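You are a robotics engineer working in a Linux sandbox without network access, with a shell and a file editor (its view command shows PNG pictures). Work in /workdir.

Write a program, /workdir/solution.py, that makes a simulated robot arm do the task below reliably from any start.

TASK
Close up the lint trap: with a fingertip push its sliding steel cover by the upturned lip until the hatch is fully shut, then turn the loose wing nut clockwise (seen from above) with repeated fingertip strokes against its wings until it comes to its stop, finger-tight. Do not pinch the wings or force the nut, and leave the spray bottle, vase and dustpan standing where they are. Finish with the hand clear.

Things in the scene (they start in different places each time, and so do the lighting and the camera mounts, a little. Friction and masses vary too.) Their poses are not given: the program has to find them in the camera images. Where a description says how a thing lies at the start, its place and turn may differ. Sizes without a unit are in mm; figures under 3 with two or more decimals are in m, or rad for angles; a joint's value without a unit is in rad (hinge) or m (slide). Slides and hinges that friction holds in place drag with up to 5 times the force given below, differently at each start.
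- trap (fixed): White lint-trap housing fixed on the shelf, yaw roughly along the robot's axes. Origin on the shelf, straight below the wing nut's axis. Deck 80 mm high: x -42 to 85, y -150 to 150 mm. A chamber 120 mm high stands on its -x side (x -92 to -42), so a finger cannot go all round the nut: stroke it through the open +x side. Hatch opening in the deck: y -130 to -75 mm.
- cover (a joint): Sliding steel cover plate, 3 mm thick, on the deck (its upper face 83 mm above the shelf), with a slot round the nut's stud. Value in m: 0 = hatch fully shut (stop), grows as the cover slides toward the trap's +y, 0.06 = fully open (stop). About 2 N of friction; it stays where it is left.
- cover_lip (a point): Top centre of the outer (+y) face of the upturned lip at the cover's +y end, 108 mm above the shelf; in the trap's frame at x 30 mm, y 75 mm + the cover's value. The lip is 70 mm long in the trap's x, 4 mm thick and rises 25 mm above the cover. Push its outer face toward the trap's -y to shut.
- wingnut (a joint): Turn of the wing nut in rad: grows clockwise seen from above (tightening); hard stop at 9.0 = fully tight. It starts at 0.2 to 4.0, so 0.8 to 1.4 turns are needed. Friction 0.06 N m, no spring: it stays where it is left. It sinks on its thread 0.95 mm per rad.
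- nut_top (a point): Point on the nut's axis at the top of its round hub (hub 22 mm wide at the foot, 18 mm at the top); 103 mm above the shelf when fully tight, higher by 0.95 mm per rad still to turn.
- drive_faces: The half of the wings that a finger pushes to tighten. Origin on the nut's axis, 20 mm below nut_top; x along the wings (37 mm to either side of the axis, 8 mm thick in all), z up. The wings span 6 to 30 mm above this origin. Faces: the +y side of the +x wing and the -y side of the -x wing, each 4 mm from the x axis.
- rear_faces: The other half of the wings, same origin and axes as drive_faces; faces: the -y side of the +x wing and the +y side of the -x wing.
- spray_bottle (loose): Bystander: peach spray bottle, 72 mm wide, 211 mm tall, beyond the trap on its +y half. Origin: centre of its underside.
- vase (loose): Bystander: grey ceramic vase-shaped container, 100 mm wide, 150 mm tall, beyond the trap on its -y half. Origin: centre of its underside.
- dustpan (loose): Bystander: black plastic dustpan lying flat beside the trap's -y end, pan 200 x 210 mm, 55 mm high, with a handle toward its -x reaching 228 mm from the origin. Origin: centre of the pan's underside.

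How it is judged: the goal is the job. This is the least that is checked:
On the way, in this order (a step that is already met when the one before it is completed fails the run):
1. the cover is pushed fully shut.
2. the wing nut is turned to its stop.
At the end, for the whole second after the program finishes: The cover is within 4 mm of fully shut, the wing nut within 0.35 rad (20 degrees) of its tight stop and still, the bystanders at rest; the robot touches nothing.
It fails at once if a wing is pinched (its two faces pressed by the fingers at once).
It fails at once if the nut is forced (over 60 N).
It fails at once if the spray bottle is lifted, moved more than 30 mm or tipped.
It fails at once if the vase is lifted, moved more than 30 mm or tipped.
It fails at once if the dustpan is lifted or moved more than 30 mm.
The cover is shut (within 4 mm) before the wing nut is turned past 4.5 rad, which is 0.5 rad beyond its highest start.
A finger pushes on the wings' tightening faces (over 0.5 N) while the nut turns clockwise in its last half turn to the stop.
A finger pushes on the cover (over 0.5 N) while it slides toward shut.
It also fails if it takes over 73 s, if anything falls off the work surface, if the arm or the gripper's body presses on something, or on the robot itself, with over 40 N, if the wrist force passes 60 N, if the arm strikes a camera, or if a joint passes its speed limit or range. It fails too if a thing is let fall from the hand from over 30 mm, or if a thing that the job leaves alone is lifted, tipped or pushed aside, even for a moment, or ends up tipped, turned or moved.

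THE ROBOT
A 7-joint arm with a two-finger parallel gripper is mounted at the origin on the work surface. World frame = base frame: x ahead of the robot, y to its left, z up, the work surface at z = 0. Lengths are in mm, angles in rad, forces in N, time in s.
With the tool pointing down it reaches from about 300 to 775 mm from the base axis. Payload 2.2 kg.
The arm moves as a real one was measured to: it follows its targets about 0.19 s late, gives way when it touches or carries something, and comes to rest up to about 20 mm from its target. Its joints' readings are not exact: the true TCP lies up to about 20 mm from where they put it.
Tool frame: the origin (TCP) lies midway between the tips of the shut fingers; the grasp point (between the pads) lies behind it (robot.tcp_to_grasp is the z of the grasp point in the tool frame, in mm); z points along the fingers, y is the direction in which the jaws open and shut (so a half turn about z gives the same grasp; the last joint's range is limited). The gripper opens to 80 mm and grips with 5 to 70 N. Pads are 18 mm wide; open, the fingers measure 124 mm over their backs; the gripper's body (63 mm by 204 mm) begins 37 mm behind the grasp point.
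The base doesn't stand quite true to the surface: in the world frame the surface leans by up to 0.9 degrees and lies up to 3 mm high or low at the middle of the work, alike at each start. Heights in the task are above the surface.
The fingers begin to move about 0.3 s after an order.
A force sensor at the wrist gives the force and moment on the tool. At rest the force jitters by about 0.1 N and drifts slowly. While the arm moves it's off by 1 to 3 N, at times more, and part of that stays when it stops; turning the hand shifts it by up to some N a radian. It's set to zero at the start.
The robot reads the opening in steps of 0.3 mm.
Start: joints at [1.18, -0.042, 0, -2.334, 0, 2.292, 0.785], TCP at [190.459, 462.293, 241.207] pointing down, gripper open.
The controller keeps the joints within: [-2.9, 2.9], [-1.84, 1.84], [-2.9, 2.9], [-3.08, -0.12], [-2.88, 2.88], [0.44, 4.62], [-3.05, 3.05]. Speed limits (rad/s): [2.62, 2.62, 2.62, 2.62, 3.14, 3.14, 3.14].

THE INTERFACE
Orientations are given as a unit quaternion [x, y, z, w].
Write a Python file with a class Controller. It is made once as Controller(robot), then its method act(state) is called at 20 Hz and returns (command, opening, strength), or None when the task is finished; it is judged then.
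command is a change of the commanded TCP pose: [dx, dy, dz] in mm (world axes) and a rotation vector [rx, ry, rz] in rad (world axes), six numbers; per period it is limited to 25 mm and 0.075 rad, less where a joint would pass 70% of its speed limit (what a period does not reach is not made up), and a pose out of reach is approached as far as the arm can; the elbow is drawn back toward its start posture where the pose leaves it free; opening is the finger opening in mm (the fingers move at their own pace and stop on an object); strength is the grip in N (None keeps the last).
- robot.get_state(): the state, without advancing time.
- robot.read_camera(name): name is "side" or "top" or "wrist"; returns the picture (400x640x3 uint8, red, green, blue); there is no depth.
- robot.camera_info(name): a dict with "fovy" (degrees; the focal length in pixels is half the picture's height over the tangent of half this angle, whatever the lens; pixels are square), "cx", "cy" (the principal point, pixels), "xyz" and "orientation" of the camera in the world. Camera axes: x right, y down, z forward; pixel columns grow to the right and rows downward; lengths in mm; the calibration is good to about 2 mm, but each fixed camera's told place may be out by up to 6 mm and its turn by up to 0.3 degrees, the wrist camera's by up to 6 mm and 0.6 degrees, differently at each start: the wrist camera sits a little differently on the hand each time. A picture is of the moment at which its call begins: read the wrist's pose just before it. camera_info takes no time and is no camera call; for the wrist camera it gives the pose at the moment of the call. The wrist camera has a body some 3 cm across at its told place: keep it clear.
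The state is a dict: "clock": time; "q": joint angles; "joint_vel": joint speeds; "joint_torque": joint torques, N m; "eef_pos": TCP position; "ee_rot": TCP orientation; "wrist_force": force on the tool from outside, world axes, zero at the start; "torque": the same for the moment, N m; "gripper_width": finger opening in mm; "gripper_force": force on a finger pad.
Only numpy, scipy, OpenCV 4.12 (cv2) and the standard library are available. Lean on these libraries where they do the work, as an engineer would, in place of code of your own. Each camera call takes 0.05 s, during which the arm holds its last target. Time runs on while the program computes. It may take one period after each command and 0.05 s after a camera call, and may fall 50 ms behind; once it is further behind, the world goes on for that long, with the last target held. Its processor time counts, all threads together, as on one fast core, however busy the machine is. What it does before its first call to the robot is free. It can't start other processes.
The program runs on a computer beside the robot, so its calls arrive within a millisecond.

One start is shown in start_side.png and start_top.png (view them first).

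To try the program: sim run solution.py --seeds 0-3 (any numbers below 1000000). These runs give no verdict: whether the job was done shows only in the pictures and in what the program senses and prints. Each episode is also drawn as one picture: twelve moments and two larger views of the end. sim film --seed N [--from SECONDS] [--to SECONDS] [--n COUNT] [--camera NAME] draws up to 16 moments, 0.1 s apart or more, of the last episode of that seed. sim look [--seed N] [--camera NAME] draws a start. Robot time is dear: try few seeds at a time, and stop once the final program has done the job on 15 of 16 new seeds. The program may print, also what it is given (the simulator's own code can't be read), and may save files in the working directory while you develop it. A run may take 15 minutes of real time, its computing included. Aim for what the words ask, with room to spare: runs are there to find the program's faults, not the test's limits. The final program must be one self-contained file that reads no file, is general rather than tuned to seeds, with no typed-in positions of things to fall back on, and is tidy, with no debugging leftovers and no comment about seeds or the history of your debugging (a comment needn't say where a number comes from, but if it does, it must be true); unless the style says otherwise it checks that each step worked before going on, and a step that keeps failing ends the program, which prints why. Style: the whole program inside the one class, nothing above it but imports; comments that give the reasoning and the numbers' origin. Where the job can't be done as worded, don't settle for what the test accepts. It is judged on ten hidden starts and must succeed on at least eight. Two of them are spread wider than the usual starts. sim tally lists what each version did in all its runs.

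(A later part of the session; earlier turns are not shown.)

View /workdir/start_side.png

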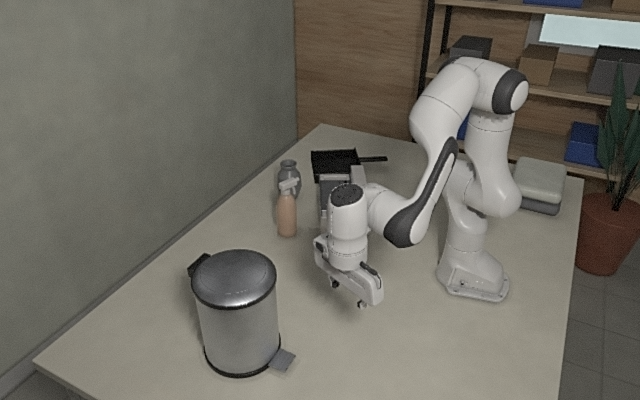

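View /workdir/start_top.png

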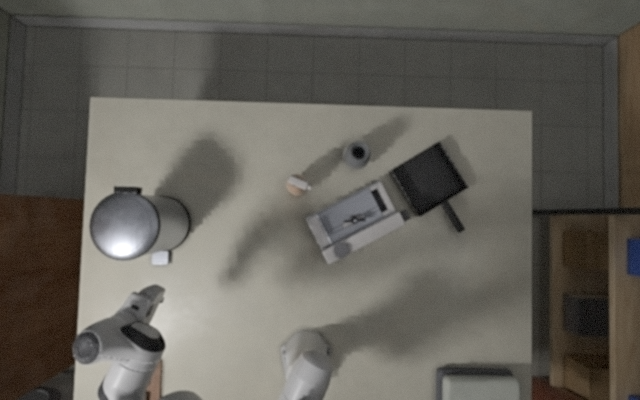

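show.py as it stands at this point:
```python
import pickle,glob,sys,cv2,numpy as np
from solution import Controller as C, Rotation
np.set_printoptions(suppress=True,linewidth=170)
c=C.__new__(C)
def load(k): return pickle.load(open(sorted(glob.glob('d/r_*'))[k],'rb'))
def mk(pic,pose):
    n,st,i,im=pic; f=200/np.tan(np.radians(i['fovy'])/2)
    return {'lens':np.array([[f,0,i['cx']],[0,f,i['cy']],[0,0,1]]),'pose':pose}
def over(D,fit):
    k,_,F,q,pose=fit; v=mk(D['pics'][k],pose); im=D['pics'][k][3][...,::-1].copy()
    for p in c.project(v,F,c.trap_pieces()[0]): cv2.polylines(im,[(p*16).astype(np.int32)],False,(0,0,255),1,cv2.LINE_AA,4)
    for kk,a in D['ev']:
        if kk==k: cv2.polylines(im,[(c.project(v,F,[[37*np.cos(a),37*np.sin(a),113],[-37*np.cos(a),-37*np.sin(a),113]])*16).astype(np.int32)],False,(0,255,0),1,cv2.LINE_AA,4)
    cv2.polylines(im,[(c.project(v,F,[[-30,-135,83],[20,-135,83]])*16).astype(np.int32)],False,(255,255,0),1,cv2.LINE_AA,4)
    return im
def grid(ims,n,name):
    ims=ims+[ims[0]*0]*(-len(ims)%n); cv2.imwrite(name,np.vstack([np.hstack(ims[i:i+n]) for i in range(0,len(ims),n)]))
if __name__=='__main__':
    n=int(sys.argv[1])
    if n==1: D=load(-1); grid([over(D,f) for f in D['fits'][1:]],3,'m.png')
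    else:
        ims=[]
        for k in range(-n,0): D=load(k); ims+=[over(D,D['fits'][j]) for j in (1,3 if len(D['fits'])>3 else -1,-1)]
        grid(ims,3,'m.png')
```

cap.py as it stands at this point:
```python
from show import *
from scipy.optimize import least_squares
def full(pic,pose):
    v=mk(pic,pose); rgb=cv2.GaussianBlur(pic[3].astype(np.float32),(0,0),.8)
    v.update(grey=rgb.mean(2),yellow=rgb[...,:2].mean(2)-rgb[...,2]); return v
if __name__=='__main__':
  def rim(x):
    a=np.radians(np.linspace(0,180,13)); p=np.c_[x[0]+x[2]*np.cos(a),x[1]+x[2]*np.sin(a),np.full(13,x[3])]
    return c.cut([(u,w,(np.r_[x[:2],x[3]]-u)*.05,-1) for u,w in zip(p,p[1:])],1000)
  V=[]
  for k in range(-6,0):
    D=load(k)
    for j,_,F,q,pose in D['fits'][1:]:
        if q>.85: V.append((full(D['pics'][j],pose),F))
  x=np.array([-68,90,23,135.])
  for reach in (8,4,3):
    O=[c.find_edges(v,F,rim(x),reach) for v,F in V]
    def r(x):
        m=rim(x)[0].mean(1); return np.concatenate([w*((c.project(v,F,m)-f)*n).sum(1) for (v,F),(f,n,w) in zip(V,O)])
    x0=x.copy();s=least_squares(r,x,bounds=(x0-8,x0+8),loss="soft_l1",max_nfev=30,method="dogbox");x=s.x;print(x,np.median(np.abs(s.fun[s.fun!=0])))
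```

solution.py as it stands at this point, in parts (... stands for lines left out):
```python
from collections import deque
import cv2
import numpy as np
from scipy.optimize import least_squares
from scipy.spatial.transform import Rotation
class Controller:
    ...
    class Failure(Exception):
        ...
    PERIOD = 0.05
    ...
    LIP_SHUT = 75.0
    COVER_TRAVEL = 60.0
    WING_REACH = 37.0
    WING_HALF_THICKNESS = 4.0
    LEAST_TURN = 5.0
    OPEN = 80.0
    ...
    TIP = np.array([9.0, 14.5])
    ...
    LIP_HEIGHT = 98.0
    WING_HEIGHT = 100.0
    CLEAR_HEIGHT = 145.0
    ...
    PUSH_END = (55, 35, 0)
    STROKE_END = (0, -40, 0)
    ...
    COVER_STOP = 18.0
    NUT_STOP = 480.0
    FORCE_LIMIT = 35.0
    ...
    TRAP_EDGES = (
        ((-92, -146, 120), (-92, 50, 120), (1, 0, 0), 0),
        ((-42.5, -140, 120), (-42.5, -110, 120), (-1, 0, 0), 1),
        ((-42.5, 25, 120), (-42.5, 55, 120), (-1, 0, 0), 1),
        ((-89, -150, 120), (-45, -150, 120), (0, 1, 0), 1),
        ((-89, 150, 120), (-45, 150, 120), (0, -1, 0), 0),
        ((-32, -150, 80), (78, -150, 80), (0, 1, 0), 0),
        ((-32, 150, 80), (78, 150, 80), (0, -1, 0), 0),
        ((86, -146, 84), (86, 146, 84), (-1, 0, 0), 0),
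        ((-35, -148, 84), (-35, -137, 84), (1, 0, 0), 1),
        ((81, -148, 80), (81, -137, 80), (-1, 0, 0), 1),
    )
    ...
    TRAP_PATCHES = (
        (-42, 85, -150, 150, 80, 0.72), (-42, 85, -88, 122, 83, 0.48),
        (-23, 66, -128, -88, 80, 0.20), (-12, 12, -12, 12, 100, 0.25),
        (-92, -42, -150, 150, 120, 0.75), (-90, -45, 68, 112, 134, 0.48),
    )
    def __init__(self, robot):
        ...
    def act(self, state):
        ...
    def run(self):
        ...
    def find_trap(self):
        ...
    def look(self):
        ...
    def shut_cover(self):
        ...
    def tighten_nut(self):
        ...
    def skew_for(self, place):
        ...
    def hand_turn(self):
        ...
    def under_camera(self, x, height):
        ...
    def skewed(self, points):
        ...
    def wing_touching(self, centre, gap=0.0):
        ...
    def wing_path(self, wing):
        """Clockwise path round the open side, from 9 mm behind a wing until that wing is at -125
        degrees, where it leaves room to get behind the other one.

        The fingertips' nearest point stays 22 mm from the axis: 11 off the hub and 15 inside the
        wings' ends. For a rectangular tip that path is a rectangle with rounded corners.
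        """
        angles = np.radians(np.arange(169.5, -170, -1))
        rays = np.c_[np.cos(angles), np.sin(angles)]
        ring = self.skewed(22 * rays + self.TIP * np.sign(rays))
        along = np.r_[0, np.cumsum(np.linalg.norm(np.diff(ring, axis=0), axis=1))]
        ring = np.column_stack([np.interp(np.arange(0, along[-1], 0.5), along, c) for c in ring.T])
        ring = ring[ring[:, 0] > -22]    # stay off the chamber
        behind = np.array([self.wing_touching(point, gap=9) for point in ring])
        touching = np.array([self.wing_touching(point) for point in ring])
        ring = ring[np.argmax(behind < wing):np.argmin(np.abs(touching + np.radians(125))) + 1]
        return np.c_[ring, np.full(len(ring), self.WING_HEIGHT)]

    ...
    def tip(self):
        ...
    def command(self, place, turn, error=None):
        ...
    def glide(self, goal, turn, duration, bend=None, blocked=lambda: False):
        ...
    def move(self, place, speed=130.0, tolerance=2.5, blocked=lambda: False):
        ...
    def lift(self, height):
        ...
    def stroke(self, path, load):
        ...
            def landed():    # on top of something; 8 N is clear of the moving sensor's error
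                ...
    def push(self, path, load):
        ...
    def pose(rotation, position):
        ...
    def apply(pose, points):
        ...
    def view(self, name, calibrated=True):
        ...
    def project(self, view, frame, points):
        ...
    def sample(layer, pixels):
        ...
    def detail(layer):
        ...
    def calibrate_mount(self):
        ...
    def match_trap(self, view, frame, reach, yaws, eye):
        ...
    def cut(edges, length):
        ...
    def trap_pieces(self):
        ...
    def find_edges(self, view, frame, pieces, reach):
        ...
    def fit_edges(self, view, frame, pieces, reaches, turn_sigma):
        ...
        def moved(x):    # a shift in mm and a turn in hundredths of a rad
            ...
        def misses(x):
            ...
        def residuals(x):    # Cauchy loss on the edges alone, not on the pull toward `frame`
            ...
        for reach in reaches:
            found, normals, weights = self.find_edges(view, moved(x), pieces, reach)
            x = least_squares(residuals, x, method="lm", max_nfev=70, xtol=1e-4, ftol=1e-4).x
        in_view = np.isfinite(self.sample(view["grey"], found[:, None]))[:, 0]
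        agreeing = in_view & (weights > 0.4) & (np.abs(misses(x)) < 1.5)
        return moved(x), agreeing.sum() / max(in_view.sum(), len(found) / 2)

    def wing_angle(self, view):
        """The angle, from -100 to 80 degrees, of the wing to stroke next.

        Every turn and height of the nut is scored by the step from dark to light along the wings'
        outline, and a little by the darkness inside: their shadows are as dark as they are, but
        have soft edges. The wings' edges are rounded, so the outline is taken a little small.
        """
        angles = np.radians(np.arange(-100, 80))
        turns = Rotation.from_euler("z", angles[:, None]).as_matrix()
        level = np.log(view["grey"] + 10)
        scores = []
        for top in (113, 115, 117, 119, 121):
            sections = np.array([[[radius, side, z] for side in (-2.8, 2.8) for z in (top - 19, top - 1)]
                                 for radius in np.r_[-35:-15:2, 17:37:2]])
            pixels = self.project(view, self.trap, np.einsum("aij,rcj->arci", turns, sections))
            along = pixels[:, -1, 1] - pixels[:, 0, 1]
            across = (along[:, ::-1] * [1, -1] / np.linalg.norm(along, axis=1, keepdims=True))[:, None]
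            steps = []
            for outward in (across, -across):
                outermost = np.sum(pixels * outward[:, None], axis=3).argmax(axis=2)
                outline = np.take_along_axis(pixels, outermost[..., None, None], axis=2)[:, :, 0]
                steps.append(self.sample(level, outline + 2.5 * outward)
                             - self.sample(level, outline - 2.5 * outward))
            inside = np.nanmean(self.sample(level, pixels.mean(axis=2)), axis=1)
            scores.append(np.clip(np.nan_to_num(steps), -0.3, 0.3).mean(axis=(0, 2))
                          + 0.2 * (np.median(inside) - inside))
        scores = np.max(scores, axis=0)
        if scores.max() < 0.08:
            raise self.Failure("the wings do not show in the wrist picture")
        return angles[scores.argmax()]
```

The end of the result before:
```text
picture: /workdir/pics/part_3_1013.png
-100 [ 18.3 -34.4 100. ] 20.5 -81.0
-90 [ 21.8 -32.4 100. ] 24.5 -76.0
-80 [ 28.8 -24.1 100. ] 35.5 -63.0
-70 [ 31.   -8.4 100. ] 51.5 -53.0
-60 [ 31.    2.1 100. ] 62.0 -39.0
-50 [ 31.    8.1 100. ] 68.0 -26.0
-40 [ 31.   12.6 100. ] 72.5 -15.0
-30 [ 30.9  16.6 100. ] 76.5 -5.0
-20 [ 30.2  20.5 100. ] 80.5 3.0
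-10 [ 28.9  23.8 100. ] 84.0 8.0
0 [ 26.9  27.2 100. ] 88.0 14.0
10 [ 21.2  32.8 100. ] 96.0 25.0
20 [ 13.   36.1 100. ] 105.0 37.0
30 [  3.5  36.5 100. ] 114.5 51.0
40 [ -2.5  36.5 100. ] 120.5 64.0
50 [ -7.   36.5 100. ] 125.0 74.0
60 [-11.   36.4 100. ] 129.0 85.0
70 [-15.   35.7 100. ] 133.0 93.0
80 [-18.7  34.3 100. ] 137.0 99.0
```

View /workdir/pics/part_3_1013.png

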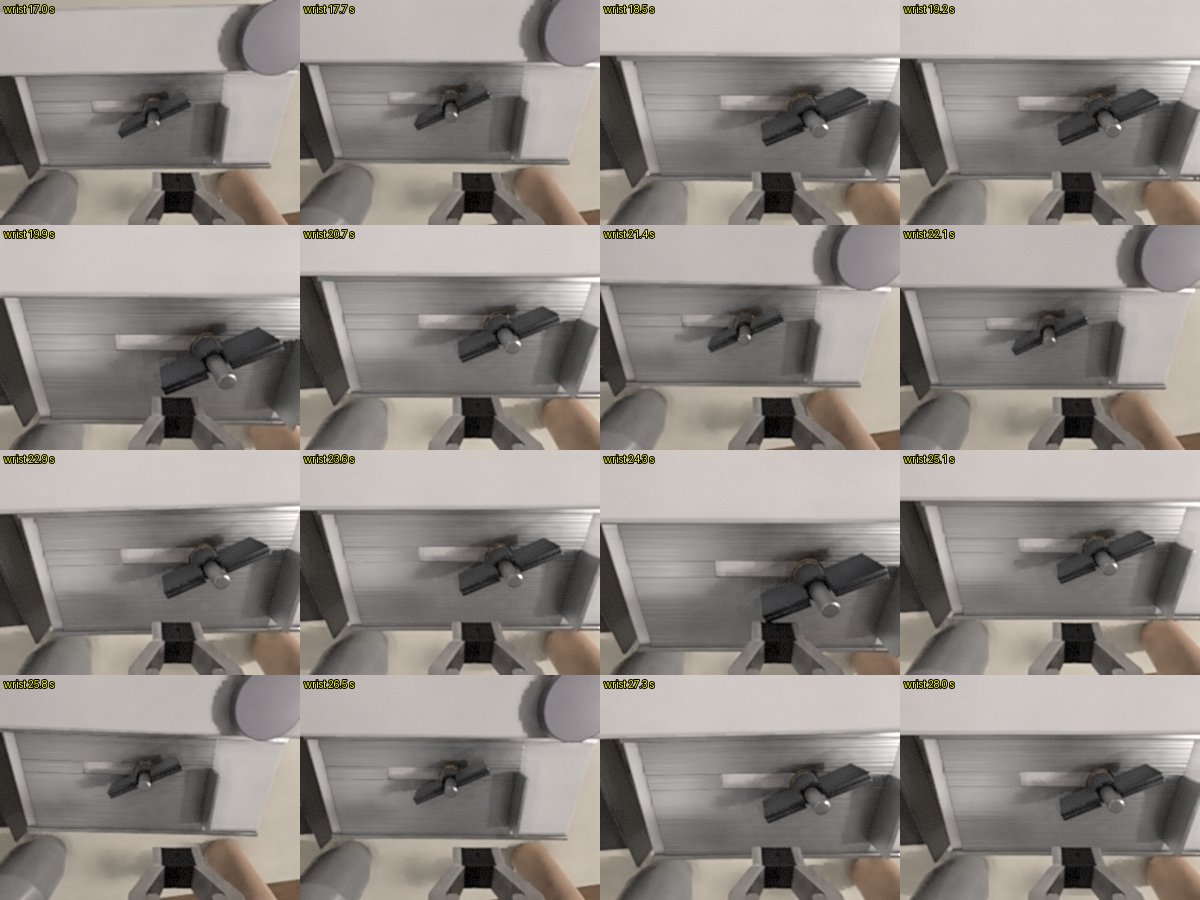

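```bash
cd /workdir; cat solution.py devtail.py > dev_short.py; cat >> dev_short.py <<'E'
    def tighten_nut(s):
        s.opening=0.; s.skew=s.skew_for(s.STROKE_END)
        s.wing_angle((yield from s.look())); s.wing_angle((yield from s.look()))
E
sim run dev_short.py --seeds 1013; python3 -c "
from show import *
D=load(-1)
ims=[cv2.resize(over(D,D['fits'][j])[50:300,150:470],None,fx=3,fy=3,interpolation=cv2.INTER_CUBIC) for j in (2,3)]
grid(ims,2,'m.png')"
```

View /workdir/m.png

```text
seed 1013: ran (19.68 s, 0.13 s of it while the program computed)
  peaks (forces smoothed over 0.04 s; joint_speed as a share of its limit): {'wrist_N': 21.64, 'joint_speed': 0.46}
  printed:
    match 0.75 [596. -52.] match 0.59 [612. -64.] 5.5 fit q=0.97 [607.3 -64.4 107.8] [-0.007 -0.037 -0.219]
    6.7 fit q=0.94 [606.9 -62.8 107.9] [-0.007 -0.037 -0.218]
    10.6-15.1 push stop=True end=[58.3 35.7 97. ] felt=19 Fmax=21.5 Fy med=5.5 T med/max=30/329 z=95-100 off=4.8 skew=0.00 q7=-2.20
    The cover has stopped; the finger felt the lip +0.7 mm from shut.
    17.3 fit q=0.97 [607.1 -63.2 108.2] [-0.006 -0.036 -0.217]
        wing -65
    17.7 fit q=1.00 [607.2 -63.2 108.2] [-0.006 -0.036 -0.217]
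        wing -80
    Done: the cover is shut and the nut is at its stop.
seed 1013 drawn, picture: /workdir/pics/film_28_1013.png
1 run
```

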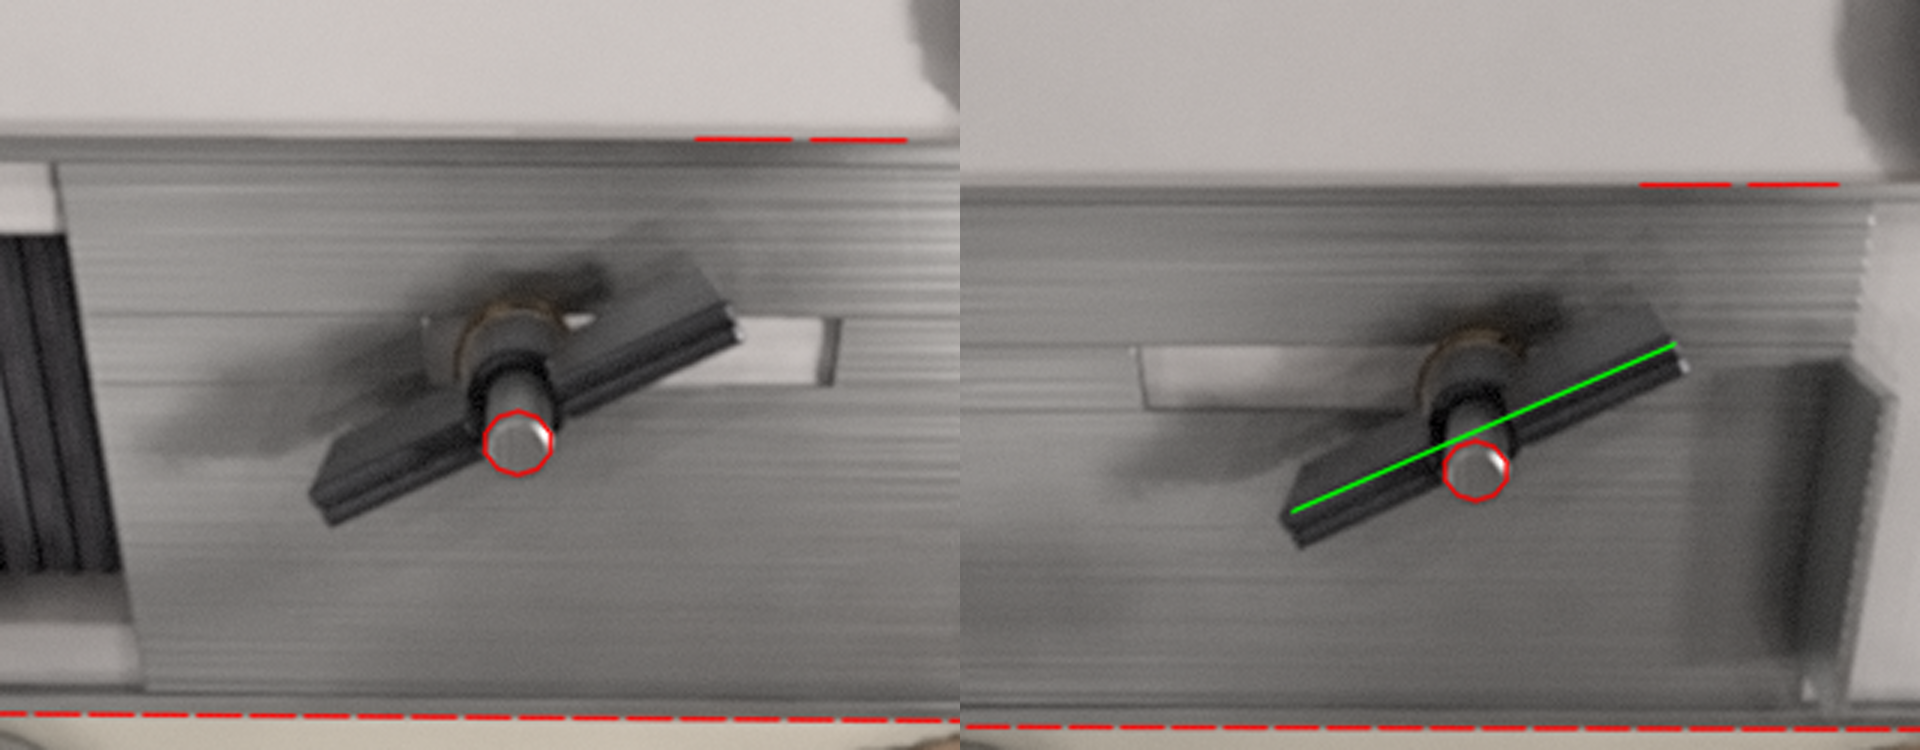

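```bash
cd /workdir; cat > t8.py <<'E'
from cap import *
import itertools
V=[]
for k in range(len(glob.glob('d/r_*'))):
    D=load(k)
    for n,(j,f0,F0,q0,pose) in enumerate(D['fits'][1:]):
        v=full(D['pics'][j],pose);F,q=c.fit_edges(v,f0,c.trap_pieces(),(14,8,4,2.5),.05 if n==0 else .003)
        if n: V.append((v,F,k,n,D['pics'][j][3]))
angles=np.radians(np.arange(-100,80));turns=Rotation.from_euler('z',angles[:,None]).as_matrix()
def feats(v,F,half,st,low):
    level=np.log(v['grey']+10);out=[]
    pr=lambda P:c.project(v,F,np.einsum('aij,...j->a...i',turns,np.array(P,float)))
    for top in range(112,123):
        px=pr([[[r,s,z] for z in (top-low,top-1) for s in (-half,half)] for r in np.r_[-35:-15:2,17:37:2]])
        al=px[:,-1,2]-px[:,0,2];ac=(al[:,::-1]*[1,-1]/np.linalg.norm(al,axis=1,keepdims=True))[:,None];A=0;B=0
        for o in (ac,-ac):
            m=np.sum(px*o[:,None],3).argmax(2);ol=np.take_along_axis(px,m[...,None,None],2)[:,:,0]
            s=np.clip(np.nan_to_num(c.sample(level,ol+st*o)-c.sample(level,ol-st*o)),-.3,.3)
            A=A+(s*(m>=2)).mean(1);B=B+(s*(m<2)).mean(1)
        e=lambda r:c.sample(level,pr([[sg*r,s,top-1] for sg in (-1,1) for s in (-2,0,2)]))
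        Cc=np.clip(e(39.5)-e(34.5),-.4,.4).mean(1)
        d=np.nanmean(c.sample(level,px[:,:,2:].mean(2)),1); i=np.nanmean(c.sample(level,px.mean(2)),1)
        out.append([A,B,Cc,np.median(d)-d,np.median(i)-i])
    return np.array(out)
rng=np.random.default_rng(0);res=[];lab=None
for half,st,low in ((2.8,2.5,19),(3.4,2,19),(3.4,2,23),(3.4,1.5,23),(3.8,2,23)):
    X=np.array([feats(v,F@c.pose(Rotation.identity(),rng.uniform(-1,1,3)*.8*t),half,st,low) for v,F,*_ in V for t in (0,1,1)])
    if lab is None:
        lab=np.repeat(np.einsum('ntfa,f->nta',X[::3],[1,.5,.5,.3,0]).max(1).argmax(1),3);ims=[]
        for (v,F,k,n,im),l in zip(V,lab[::3]):
            a=angles[l];im=im[...,::-1].copy();cv2.polylines(im,[(c.project(v,F,[[37*np.cos(a),37*np.sin(a),116],[-37*np.cos(a),-37*np.sin(a),116]])*16).astype(np.int32)],False,(0,255,0),1,cv2.LINE_AA,4);p=c.project(v,F,[0,0,110]);ims.append(cv2.getRectSubPix(im,(190,180),tuple(p)))
        grid(ims,10,'m.png');print(lab[::3]-100)
    far=np.abs((np.arange(180)-lab[:,None]+90)%180-90)
    for w in itertools.product((1,),(0,.5,1),(0,.3,.6,1),(0,.3,.6,1),(0,.4)):
        S=np.einsum('ntfa,f->nta',X,w).max(1);m=np.where(far<=4,S,-9).max(1)/np.where(far>10,S,-9).max(1)
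        res.append((round(np.sort(m)[:5].mean(),2),round(m.min(),2),round(np.median(m),2),far[np.arange(len(S)),S.argmax(1)].max(),round(S.max(1).min(),2),half,st,low,w))
for r in sorted(res)[::-1][:15]:print(*r)
print([r for r in res if r[5:]==(2.8,2.5,19,(1,1,0,0,.4))])
E
OMP_NUM_THREADS=1 timeout 1500 python3 t8.py
```

View /workdir/m.png

```text
[-30 -30  51  53  26  75  70  52  50  24 -60 -61  47  53  55  25 -35 -35  56  58  25 -59 -60  54  50  59  25  75  72  48  48  20  75  75  47  54  24 -20 -20  49  50  54
  20 -64 -64 -64]
1.67 1.45 2.91 5 0.24 3.8 2 23 (1, 0, 0.3, 0, 0)
1.61 1.53 2.71 5 0.28 3.4 1.5 23 (1, 0, 0.6, 0, 0)
1.6 1.53 2.45 5 0.34 3.4 1.5 23 (1, 0, 1, 0, 0)
1.6 1.47 2.67 5 0.29 3.8 2 23 (1, 0, 0.6, 0, 0)
1.57 1.5 2.41 5 0.37 3.4 2 23 (1, 0, 1, 0, 0)
1.56 1.42 3.07 5 0.23 3.4 1.5 23 (1, 0, 0.3, 0, 0)
1.54 1.48 2.48 5 0.37 3.8 2 23 (1, 0, 1, 0, 0)
1.52 1.45 2.61 5 0.31 3.4 2 23 (1, 0, 0.6, 0, 0)
1.52 1.24 3.38 5 0.16 3.8 2 23 (1, 0, 0, 0, 0)
1.49 1.43 2.37 5 0.37 3.4 2 19 (1, 0, 1, 0, 0)
1.49 1.35 2.46 5 0.3 3.8 2 23 (1, 0, 0.3, 0.3, 0)
1.48 1.41 2.61 5 0.32 3.4 2 19 (1, 0, 0.6, 0, 0)
1.47 1.42 3.82 5 0.16 3.4 1.5 23 (1, 0, 0, 0, 0)
1.47 1.38 2.4 5 0.38 3.8 2 23 (1, 0, 0.6, 0.3, 0)
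1.46 1.41 2.28 5 0.5 3.8 2 23 (1, 0, 1, 0.3, 0)
[(np.float64(0.7), np.float64(0.57), np.float64(1.86), np.int64(19), np.float64(0.36), 2.8, 2.5, 19, (1, 1, 0, 0, 0.4))]
```

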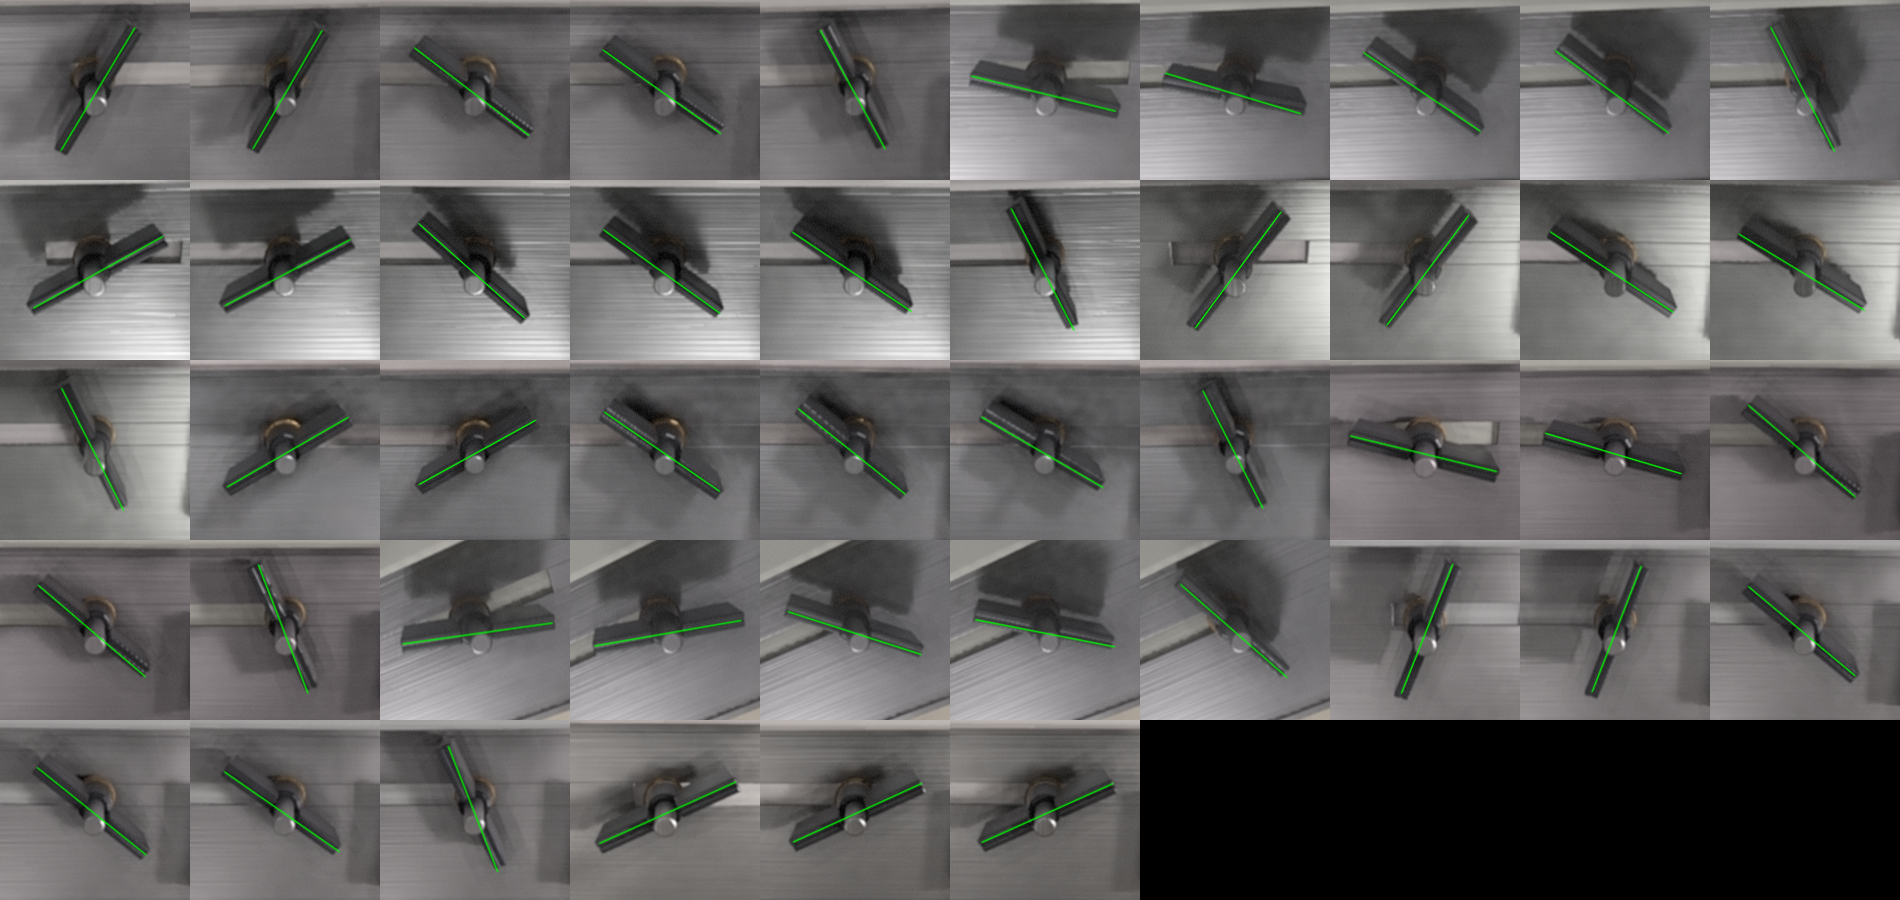

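```bash
cd /workdir; python3 - <<'E'
s=open('solution.py').read()
def rep(a,b):
    global s
    assert s.count(a)==1,a
    s=s.replace(a,b)
a=s.index("    def wing_angle")
s=s[:a]+'''    def wing_angle(self, view):
        """The angle, from -100 to 80 degrees, of the wing to stroke next.

        Every turn and height of the nut is scored by the step from dark to light across the black
        wings' top edge and their two ends. The lower edge is of no use: it blends into the shadow.
        """
        angles = np.radians(np.arange(-100, 80))
        turns = Rotation.from_euler("z", angles[:, None]).as_matrix()
        level = np.log(view["grey"] + 10)

        def seen(points):    # points on the nut, as pixels at each of the turns
            return self.project(view, self.trap, np.einsum("aij,...j->a...i", turns, points))

        def step(outside, inside):    # capped, so that one glint cannot outvote a whole edge
            rise = self.sample(level, outside) - self.sample(level, inside)
            return np.clip(np.nan_to_num(rise), -0.3, 0.3)

        scores = []
        for top in range(111, 122):    # the edges are rounded, so this is 1 mm below the very top
            sections = seen([[[radius, side, z] for z in (top - 22, top) for side in (-3.6, 3.6)]
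                             for radius in np.r_[-35:-15:2, 17:37:2]])
            along = sections[:, -1, 2] - sections[:, 0, 2]
            across = (along[:, ::-1] * [1, -1] / np.linalg.norm(along, axis=1, keepdims=True))[:, None]
            beyond, within = (seen([[end * radius, side, top] for end in (-1, 1) for side in (-2, 0, 2)])
                              for radius in (self.WING_REACH + 2.5, self.WING_REACH - 2.5))
            score = 0.5 * step(beyond, within).mean(axis=1)
            for outward in (across, -across):
                corner = np.sum(sections * outward[:, None], axis=3).argmax(axis=2)
                outline = np.take_along_axis(sections, corner[..., None, None], axis=2)[:, :, 0]
                on_top = corner >= 2
                score += np.mean(on_top * step(outline + 2 * outward, outline - 2 * outward), axis=1)
            scores.append(score)
        scores = np.max(scores, axis=0)
        if scores.max() < 0.1:
            raise self.Failure("the wings do not show in the wrist picture")
        return angles[scores.argmax()]
'''
rep("""from 9 mm behind a wing until that wing is at -125
        degrees, where it leaves room to get behind the other one.
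""","""from behind a wing until that wing is at -125
        degrees, where it leaves room to get behind the other one. It starts 9 mm back for the arm's
        error and, where the chamber allows, 0.3 rad more for an error in the wing's angle.
""")
rep("ring[:, 0] > -22]","ring[:, 0] > -19]")
rep("""        ring = ring[np.argmax(behind < wing):np.argmin(np.abs(touching + np.radians(125))) + 1]
""","""        first, last = np.argmax(behind < wing + 0.3), np.argmin(np.abs(touching + np.radians(125)))
        ring = ring[first:last + 1]
""")
open('solution.py','w').write(s)
E
OMP_NUM_THREADS=1 python3 -c "
from cap import *
import time
o=[]
for k in range(len(glob.glob('d/r_*'))):
    D=load(k)
    for n,(j,f0,F0,q0,pose) in enumerate(D['fits'][2:]):
        v=full(D['pics'][j],pose);c.trap,q=c.fit_edges(v,f0,c.trap_pieces(),(14,8,4,2.5),.003);t=time.process_time();o.append(round(np.degrees(c.wing_angle(v))))
print(o,time.process_time()-t)
for c.skew in (0,-.5):
  for w in (-100,-65,0,55,79): p=c.wing_path(np.radians(w)); print(w,p[0].round(1),p[-1].round(1),len(p)/2)
"; sim run solution.py --seeds 1013;  sim run solution.py --seeds 2000-2003
```

```text
[-30, -30, 53, 54, 25, 74, 75, 50, 48, 25, -61, -63, 49, 54, 53, 26, -39, -39, 54, 56, 24, -58, -59, 53, 49, 58, 26, 75, 75, 52, 52, 25, 76, 75, 47, 54, 25, -20, -20, 50, 50, 54, 25, -65, -65, -65] 0.14195171600000123
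-100 [ 27.  -27.1 100. ] [ -1.4 -36.5 100. ] 32.0
-65 [ 31.    9.6 100. ] [ -1.4 -36.5 100. ] 69.5
0 [ 15.4  35.6 100. ] [ -1.4 -36.5 100. ] 102.5
55 [-15.9  35.4 100. ] [ -1.4 -36.5 100. ] 134.0
79 [-18.7  34.3 100. ] [ -1.4 -36.5 100. ] 137.0
-100 [ 30.1  -9.5 100. ] [ -8.1 -37.1 100. ] 54.0
-65 [ 36.3   3.5 100. ] [ -8.1 -37.1 100. ] 68.5
0 [ 12.6  34.7 100. ] [ -8.1 -37.1 100. ] 111.5
55 [-14.8  34.1 100. ] [ -8.1 -37.1 100. ] 141.0
79 [-18.   30.9 100. ] [ -8.1 -37.1 100. ] 145.5
seed 1013: ran (55.42 s, 0.12 s of it while the program computed)
  peaks (forces smoothed over 0.04 s; joint_speed as a share of its limit): {'wrist_N': 21.53, 'joint_speed': 0.46}
  printed:
    The cover has stopped; the finger felt the lip +0.6 mm from shut.
    Stroke: 1.12 rad turned so far, wings at 51 degrees.
    Stroke: 4.22 rad turned so far, wings at 53 degrees.
    Stroke: 7.33 rad turned so far, wings at 55 degrees.
    Stroke: 7.84 rad turned so far, wings at 26 degrees.
    Done: the cover is shut and the nut is at its stop.
seed 1013 drawn, picture: /workdir/pics/film_29_1013.png
1 run
seed 2000: ran (53.75 s, 0.15 s of it while the program computed)
  peaks (forces smoothed over 0.04 s; joint_speed as a share of its limit): {'wrist_N': 25.16, 'joint_speed': 0.43}
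  printed:
    The cover has stopped; the finger felt the lip +1.3 mm from shut.
    Stroke: 1.06 rad turned so far, wings at 49 degrees.
    Stroke: 4.19 rad turned so far, wings at 50 degrees.
    Stroke: 7.28 rad turned so far, wings at 53 degrees.
    Stroke: 7.78 rad turned so far, wings at 24 degrees.
    Done: the cover is shut and the nut is at its stop.
seed 2001: ran (54.74 s, 0.19 s of it while the program computed)
  peaks (forces smoothed over 0.04 s; joint_speed as a share of its limit): {'wrist_N': 18.96, 'joint_speed': 0.51}
  printed:
    The cover has stopped; the finger felt the lip +1.3 mm from shut.
    Stroke: 0.77 rad turned so far, wings at 50 degrees.
    Stroke: 3.93 rad turned so far, wings at 49 degrees.
    Stroke: 7.02 rad turned so far, wings at 52 degrees.
    Stroke: 7.50 rad turned so far, wings at 24 degrees.
    Done: the cover is shut and the nut is at its stop.
seed 2002: ran (55.88 s, 0.23 s of it while the program computed)
  peaks (forces smoothed over 0.04 s; joint_speed as a share of its limit): {'wrist_N': 20.47, 'joint_speed': 0.45}
  printed:
    The cover has stopped; the finger felt the lip +1.0 mm from shut.
    Stroke: 1.40 rad turned so far, wings at 54 degrees.
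    Stroke: 4.52 rad turned so far, wings at 55 degrees.
    Stroke: 7.66 rad turned so far, wings at 55 degrees.
    Stroke: 8.17 rad turned so far, wings at 26 degrees.
    Done: the cover is shut and the nut is at its stop.
seed 2003: ran (53.93 s, 0.28 s of it while the program computed)
  peaks (forces smoothed over 0.04 s; joint_speed as a share of its limit): {'wrist_N': 23.33, 'joint_speed': 0.42}
  printed:
    The cover has stopped; the finger felt the lip +1.8 mm from shut.
    Stroke: 1.52 rad turned so far, wings at 50 degrees.
    Stroke: 4.64 rad turned so far, wings at 51 degrees.
    Stroke: 7.77 rad turned so far, wings at 52 degrees.
    Stroke: 8.24 rad turned so far, wings at 25 degrees.
    Done: the cover is shut and the nut is at its stop.
seed 2000 drawn, picture: /workdir/pics/film_33_2000.png
seed 2001 drawn, picture: /workdir/pics/film_33_2001.png
seed 2002 drawn, picture: /workdir/pics/film_33_2002.png
seed 2003 drawn, picture: /workdir/pics/film_33_2003.png
4 run
```

```bash
cd /workdir; (sim run solution.py --seeds 2004-2009; sim run solution.py --seeds 2010-2015) | grep -v drawn | sed 's/peaks.*: {/{/; s/ rad turned so far, wings at//; s/The cover has stopped; the finger felt//' | tr -d '\n' | sed 's/seed /\nseed /g; s/  */ /g'; echo; sim tally | tail -2; python3 -c "
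import cv2,numpy as np,glob
ims=[cv2.resize(cv2.imread(glob.glob(f'pics/film_*_{s}.png')[0])[675:,:600],(480,360)) for s in range(2000,2016)]
cv2.imwrite('m.png',np.vstack([np.hstack(ims[i:i+4]) for i in range(0,16,4)]))"
```

View /workdir/m.png

```bash
cd /workdir; sed -n 215,375p solution.py; grep -n -i "seed\|debug\|open(\|self\.SC\|self\.W\b" solution.py
```

```text

seed 2004: ran (55.8 s, 0.25 s of it while the program computed) {'wrist_N': 19.04, 'joint_speed': 0.49} printed: the lip +2.1 mm from shut. Stroke: 1.88 48 degrees. Stroke: 4.96 52 degrees. Stroke: 8.05 55 degrees. Stroke: 8.57 25 degrees. Done: the cover is shut and the nut is at its stop.
seed 2005: ran (47.38 s, 0.28 s of it while the program computed) {'wrist_N': 19.12, 'joint_speed': 0.51} printed: the lip +1.2 mm from shut. Stroke: 2.88 53 degrees. Stroke: 5.97 56 degrees. Stroke: 6.51 25 degrees. Done: the cover is shut and the nut is at its stop.
seed 2006: ran (46.18 s, 0.23 s of it while the program computed) {'wrist_N': 22.08, 'joint_speed': 0.47} printed: the lip +1.8 mm from shut. Stroke: 1.54 52 degrees. Stroke: 4.63 55 degrees. Stroke: 5.13 26 degrees. Done: the cover is shut and the nut is at its stop.
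seed 2007: ran (48.41 s, 0.31 s of it while the program computed) {'wrist_N': 18.95, 'joint_speed': 0.5} printed: the lip +0.4 mm from shut. Stroke: 2.88 50 degrees. Stroke: 5.97 53 degrees. Stroke: 6.48 24 degrees. Done: the cover is shut and the nut is at its stop.
seed 2008: ran (44.3 s, 0.2 s of it while the program computed) {'wrist_N': 23.25, 'joint_speed': 0.4} printed: the lip +0.7 mm from shut. Stroke: 2.23 53 degrees. Stroke: 5.38 53 degrees. Stroke: 5.88 24 degrees. Done: the cover is shut and the nut is at its stop.
seed 2009: ran (55.27 s, 0.12 s of it while the program computed) {'wrist_N': 24.13, 'joint_speed': 0.44} printed: the lip +1.1 mm from shut. Stroke: 1.33 51 degrees. Stroke: 4.45 52 degrees. Stroke: 7.57 53 degrees. Stroke: 8.06 25 degrees. Done: the cover is shut and the nut is at its stop.6 run
seed 2010: ran (48.18 s, 0.28 s of it while the program computed) {'wrist_N': 23.82, 'joint_speed': 0.44} printed: the lip +0.8 mm from shut. Stroke: 3.19 57 degrees. Stroke: 6.34 57 degrees. Stroke: 6.79 31 degrees. Done: the cover is shut and the nut is at its stop.
seed 2011: ran (53.33 s, 0.17 s of it while the program computed) {'wrist_N': 20.23, 'joint_speed': 0.39} printed: the lip -0.0 mm from shut. Stroke: 0.58 52 degrees. Stroke: 3.65 56 degrees. Stroke: 6.70 61 degrees. Stroke: 7.40 21 degrees. Done: the cover is shut and the nut is at its stop.
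seed 2012: ran (45.63 s, 0.23 s of it while the program computed) {'wrist_N': 24.95, 'joint_speed': 0.46} printed: the lip +1.8 mm from shut. Stroke: 2.16 52 degrees. Stroke: 5.27 54 degrees. Stroke: 5.78 25 degrees. Done: the cover is shut and the nut is at its stop.
seed 2013: ran (46.4 s, 0.25 s of it while the program computed) {'wrist_N': 18.34, 'joint_speed': 0.47} printed: the lip +0.6 mm from shut. Stroke: 3.11 49 degrees. Stroke: 6.21 51 degrees. Stroke: 6.67 25 degrees. Done: the cover is shut and the nut is at its stop.
seed 2014: ran (45.93 s, 0.12 s of it while the program computed) {'wrist_N': 24.36, 'joint_speed': 0.45} printed: the lip +0.7 mm from shut. Stroke: 1.33 55 degrees. Stroke: 4.45 56 degrees. Stroke: 4.99 25 degrees. Done: the cover is shut and the nut is at its stop.
seed 2015: ran (56.83 s, 0.18 s of it while the program computed) {'wrist_N': 19.99, 'joint_speed': 0.5} printed: the lip +2.1 mm from shut. Stroke: 1.55 52 degrees. Stroke: 4.68 53 degrees. Stroke: 7.85 51 degrees. Stroke: 8.33 24 degrees. Done: the cover is shut and the nut is at its stop.6 run
version 8, dev_short.py: 1 runs, on seeds 1013; peak wrist force 22 N, highest fall 0 mm, largest shift of a thing to be left alone 0 mm
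version 9, solution.py as it stands: 17 runs, on seeds 1013,2000-2015; peak wrist force 25 N, highest fall 0 mm, largest shift of a thing to be left alone 0 mm
```

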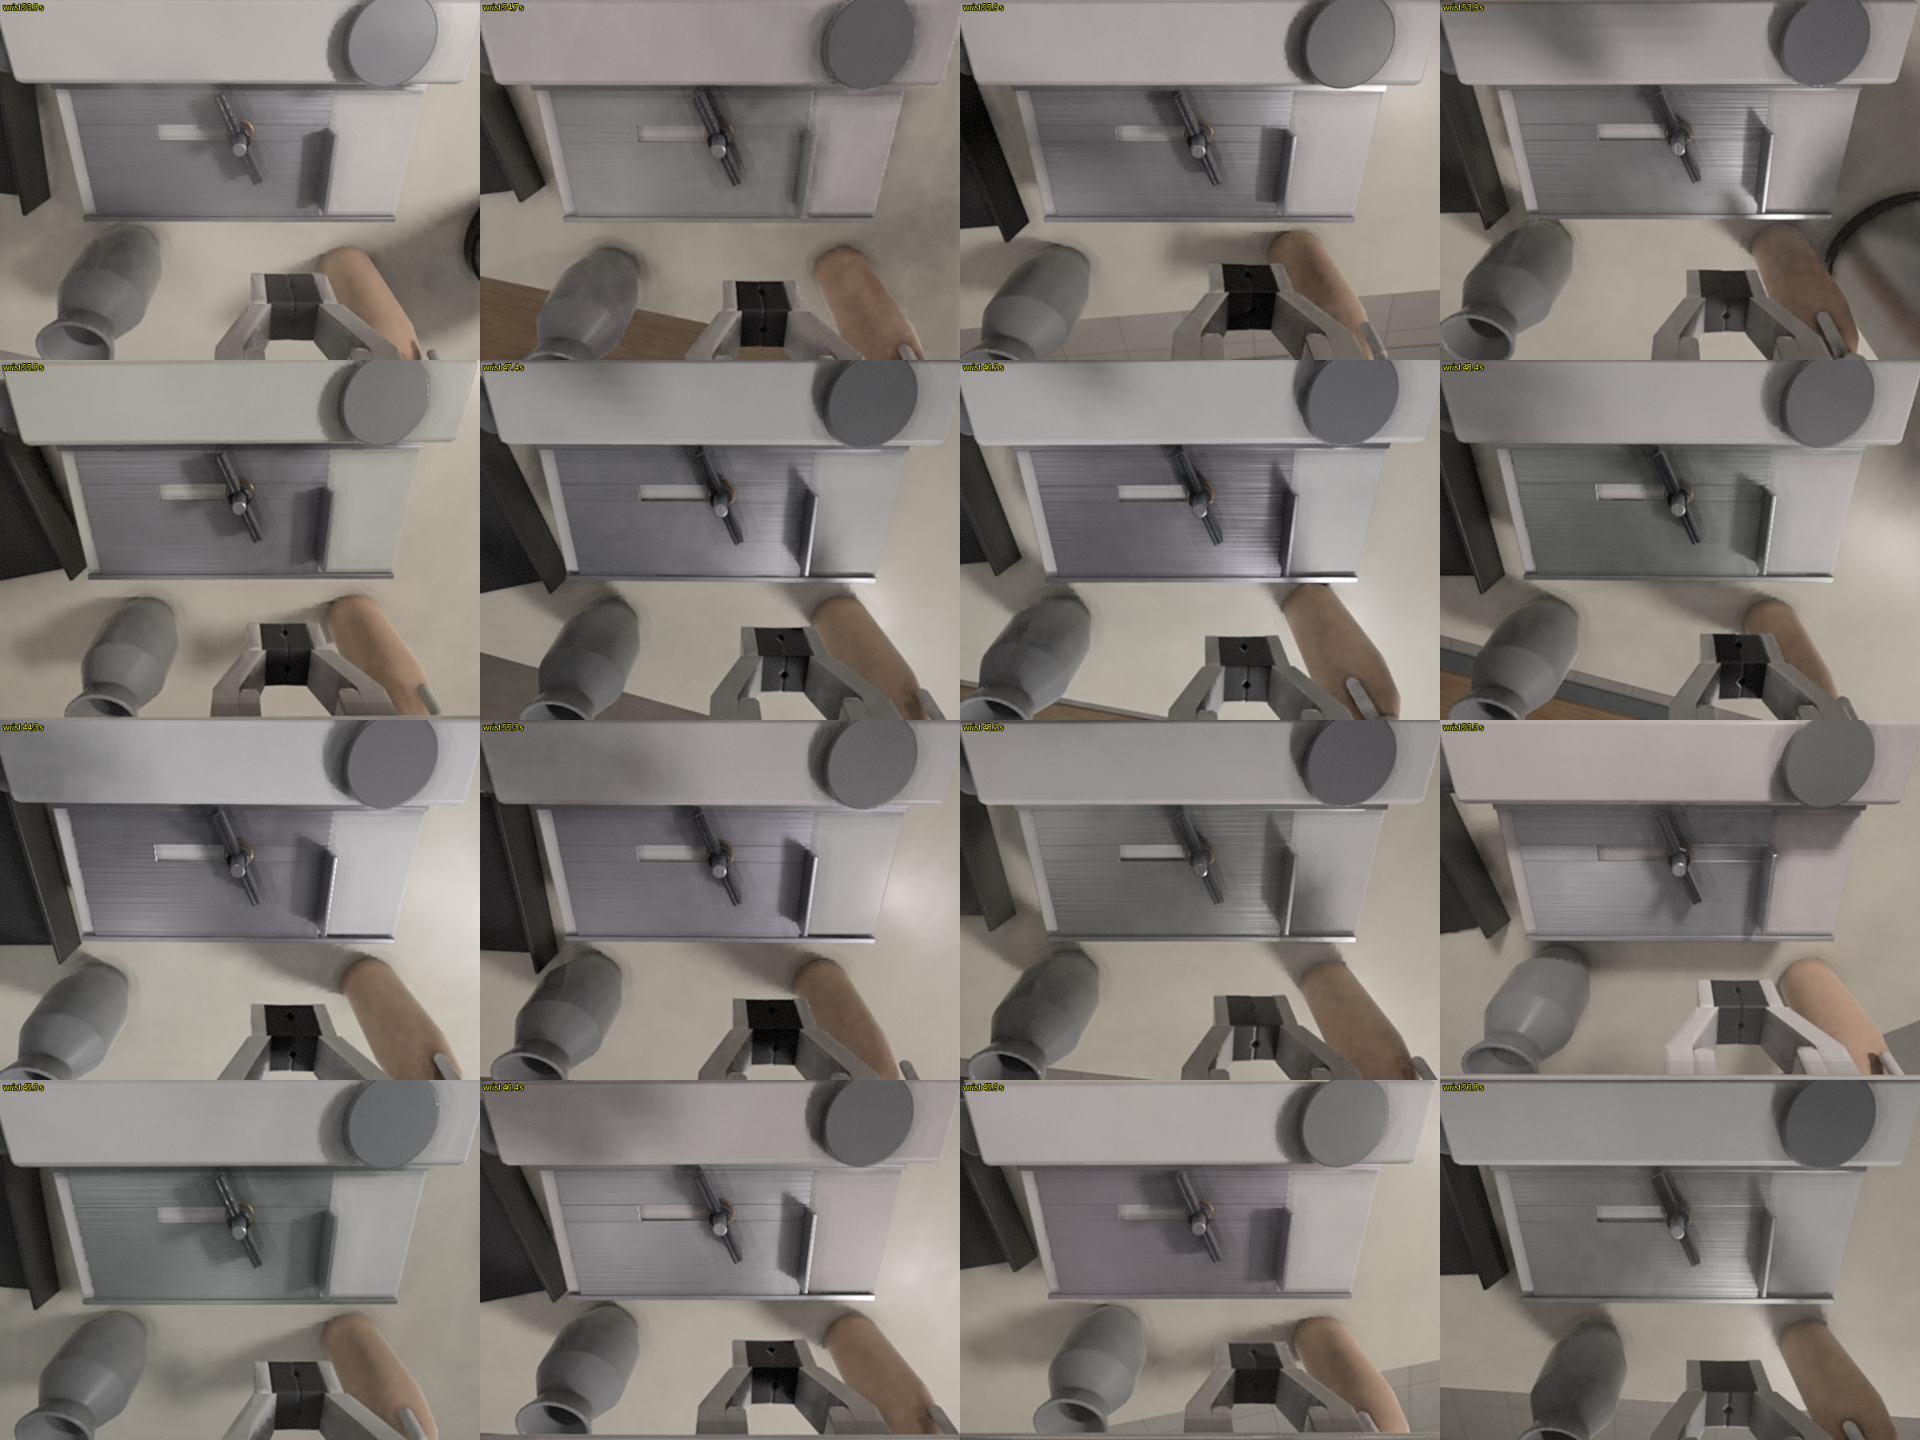

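```text
                * Rotation.from_euler("xz", [np.pi, np.pi + self.skew]))

    def under_camera(self, x, height):
        """The fingertip place that puts the wrist camera over (x, 0). With x beyond the chamber's
        wall (-42) the wall is hidden, and its top edge cannot be taken for its foot."""
        offset = self.trap[:3, :3].T @ self.hand_turn().apply(self.mount[:3, 3])
        return np.array([x - offset[0], -offset[1], height])

    def skewed(self, points):
        """Points in the plane, turned by the hand's skew."""
        cos, sin = np.cos(self.skew), np.sin(self.skew)
        return points @ np.array([[cos, sin], [-sin, cos]])

    def wing_touching(self, centre, gap=0.0):
        """Angle of a wing whose tightening face is `gap` ahead of the fingertips at `centre`."""
        corners = self.TIP * [[1, 1], [1, -1], [-1, -1], [-1, 1]]
        outline = np.linspace(corners, np.roll(corners, 1, axis=0), 30).reshape(-1, 2)
        outline = centre + self.skewed(outline)
        radii = np.linalg.norm(outline, axis=1)
        lead = np.arcsin(np.minimum((self.WING_HALF_THICKNESS + gap) / radii, 1))
        angles = np.arctan2(outline[:, 1], outline[:, 0]) - lead
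        return angles[radii <= max(self.WING_REACH + gap, radii.min())].min()

    def wing_path(self, wing):
        """Clockwise path round the open side, from behind a wing until that wing is at -125
        degrees, where it leaves room to get behind the other one. It starts 9 mm back for the arm's
        error and, where the chamber allows, 0.3 rad more for an error in the wing's angle.

        The fingertips' nearest point stays 22 mm from the axis: 11 off the hub and 15 inside the
        wings' ends. For a rectangular tip that path is a rectangle with rounded corners.
        """
        angles = np.radians(np.arange(169.5, -170, -1))
        rays = np.c_[np.cos(angles), np.sin(angles)]
        ring = self.skewed(22 * rays + self.TIP * np.sign(rays))
        along = np.r_[0, np.cumsum(np.linalg.norm(np.diff(ring, axis=0), axis=1))]
        ring = np.column_stack([np.interp(np.arange(0, along[-1], 0.5), along, c) for c in ring.T])
        ring = ring[ring[:, 0] > -19]    # stay off the chamber
        behind = np.array([self.wing_touching(point, gap=9) for point in ring])
        touching = np.array([self.wing_touching(point) for point in ring])
        first, last = np.argmax(behind < wing + 0.3), np.argmin(np.abs(touching + np.radians(125)))
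        ring = ring[first:last + 1]
        return np.c_[ring, np.full(len(ring), self.WING_HEIGHT)]

    # ---------------------------------------------------------------- motion

    def tip(self):
        """Where the fingertips are now."""
        return self.apply(np.linalg.inv(self.trap), self.state["eef_pos"])

    def command(self, place, turn, error=None):
        """One period's command toward a world pose.

        Joint friction leaves the arm several mm off its target, so a PI loop trims the target. It
        compares the arm with where it was sent one lag ago, unless the caller gives the `error`.
        """
        due_place, due_turn = self.recent[0]
        self.place, self.turn = place, turn
        self.recent.append((place, turn))
        if error is None:
            error = due_place - self.state["eef_pos"]
        self.place_trim = np.clip(self.place_trim + 3.0 * self.PERIOD * error, -30, 30)
        twist = (due_turn * Rotation.from_quat(self.state["ee_rot"]).inv()).as_rotvec()
        self.turn_trim = np.clip(self.turn_trim + 1.5 * self.PERIOD * twist, -0.08, 0.08)

        shift = place + self.place_trim + 0.6 * error - self.sent[0]
        spin = (Rotation.from_rotvec(self.turn_trim) * turn * self.sent[1].inv()).as_rotvec()
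        # Stay within one period's limits, so that `sent` remains the pose really commanded.
        shift *= 24 / max(np.linalg.norm(shift), 24)
        spin *= 0.07 / max(np.linalg.norm(spin), 0.07)
        self.sent = (self.sent[0] + shift, Rotation.from_rotvec(spin) * self.sent[1])
        return np.r_[shift, spin], self.opening, 40.0

    def glide(self, goal, turn, duration, bend=None, blocked=lambda: False):
        """Ease to a world pose, straight or drawn toward `bend`. False if blocked on the way."""
        start, start_turn = self.place, self.turn
        bend = (start + goal) / 2 if bend is None else bend
        spin = (turn * start_turn.inv()).as_rotvec()
        for time in np.linspace(0, 1, int(duration / self.PERIOD) + 2)[1:]:
            if blocked():
                return False
            u = time * time * (3 - 2 * time)
            yield self.command((1 - u) ** 2 * start + 2 * u * (1 - u) * bend + u * u * goal,
                               Rotation.from_rotvec(u * spin) * start_turn)
        return True

    def move(self, place, speed=130.0, tolerance=2.5, blocked=lambda: False):
        """Take the fingertips to a place and wait for them. False if they do not get there."""
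        goal, turn = self.apply(self.trap, place), self.hand_turn()
        duration = 0.25 + max(np.linalg.norm(goal - self.place) / speed,
                              (turn * self.turn.inv()).magnitude() / 0.6)
        if not (yield from self.glide(goal, turn, duration, blocked=blocked)):
            return False
        for _ in range(30):
            if blocked():
                return False
            miss = np.linalg.norm(goal - self.state["eef_pos"])
            fingers_there = abs(self.state["gripper_width"] - self.opening) < 3
            if miss < tolerance and fingers_there and np.abs(self.state["joint_vel"]).max() < 0.05:
                return True
            yield self.command(goal, turn)
        return miss < 2 * tolerance and fingers_there

    def lift(self, height):
        """Rise straight up to a height."""
        place = self.apply(np.linalg.inv(self.trap), self.place)
        goal = self.apply(self.trap, [*place[:2], height])
        yield from self.glide(goal, self.turn, 0.25 + abs(height - place[2]) / 130)
        for _ in range(20):
            if self.tip()[2] > height - 10:
                return
            yield self.command(goal, self.turn)

    def stroke(self, path, load):
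        """Come down at a path's start, push along it, let go and lift. True if it met a stop."""
        stopped = False
        self.contact = path[0]
        if (yield from self.move([*path[0, :2], self.CLEAR_HEIGHT])):
            rest = self.state["wrist_force"].copy()

            def landed():    # on top of something; 8 N is clear of the moving sensor's error
                return np.linalg.norm(self.state["wrist_force"] - rest) > 8

            if (yield from self.move(path[0], speed=45, tolerance=3, blocked=landed)):
                stopped = yield from self.push(path, load)
        yield from self.lift(self.CLEAR_HEIGHT)
        return stopped

    def push(self, path, load):
        """Push along a path (points 0.5 mm apart) to its end, or until `load` holds at 1.

        `load` maps the force on the fingers and its moment about the nut's axis to a share of the
        stopping load. The target leads the fingers along the path's tangent and is trimmed only
        across it, so the arm's give (about 2 mm per N) builds force slowly and cuts no corners.
        """
        axes = self.trap[:3, :3]
        points = self.apply(self.trap, path)
        tangents = np.gradient(points, axis=0)
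        tangents /= np.linalg.norm(tangents, axis=1, keepdims=True)
        rest_force, rest_moment = self.state["wrist_force"].copy(), self.state["torque"].copy()
        unloaded_trim = self.place_trim
        last, sent, held = len(path) - 1, 0.0, 0
        for _ in range(200):
            here = self.state["eef_pos"]
            index = np.argmin(np.linalg.norm(points - here, axis=1))
            force = axes.T @ (self.state["wrist_force"] - rest_force)
            moment = 1000 * axes.T @ (self.state["torque"] - rest_moment)
            self.contact = self.tip()
            share = load(force, (moment + np.cross(self.contact, force))[2])
            held = held + 1 if share > 1 else 0
            if held >= 4 or index >= last - 1 or np.linalg.norm(force) > self.FORCE_LIMIT:
                break
            if share < 1:    # 38 mm/s, slowing as the load nears the stopping one
                sent += 38 * self.PERIOD * np.clip(2 * (1 - share), 0.3, 1)
            ahead = tangents[min(index + 12, last)]    # aim 6 mm on, for the lag
            error = points[index] - here
            error -= (error @ tangents[index]) * tangents[index]
            yield self.command(points[index] + (sent - 0.5 * index) * ahead, self.turn, error)

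        # Back off first, so that the fingers do not drag on the part as they rise.
        self.place, self.place_trim = here, unloaded_trim
        self.recent.extend([(self.place, self.turn)] * 4)
```

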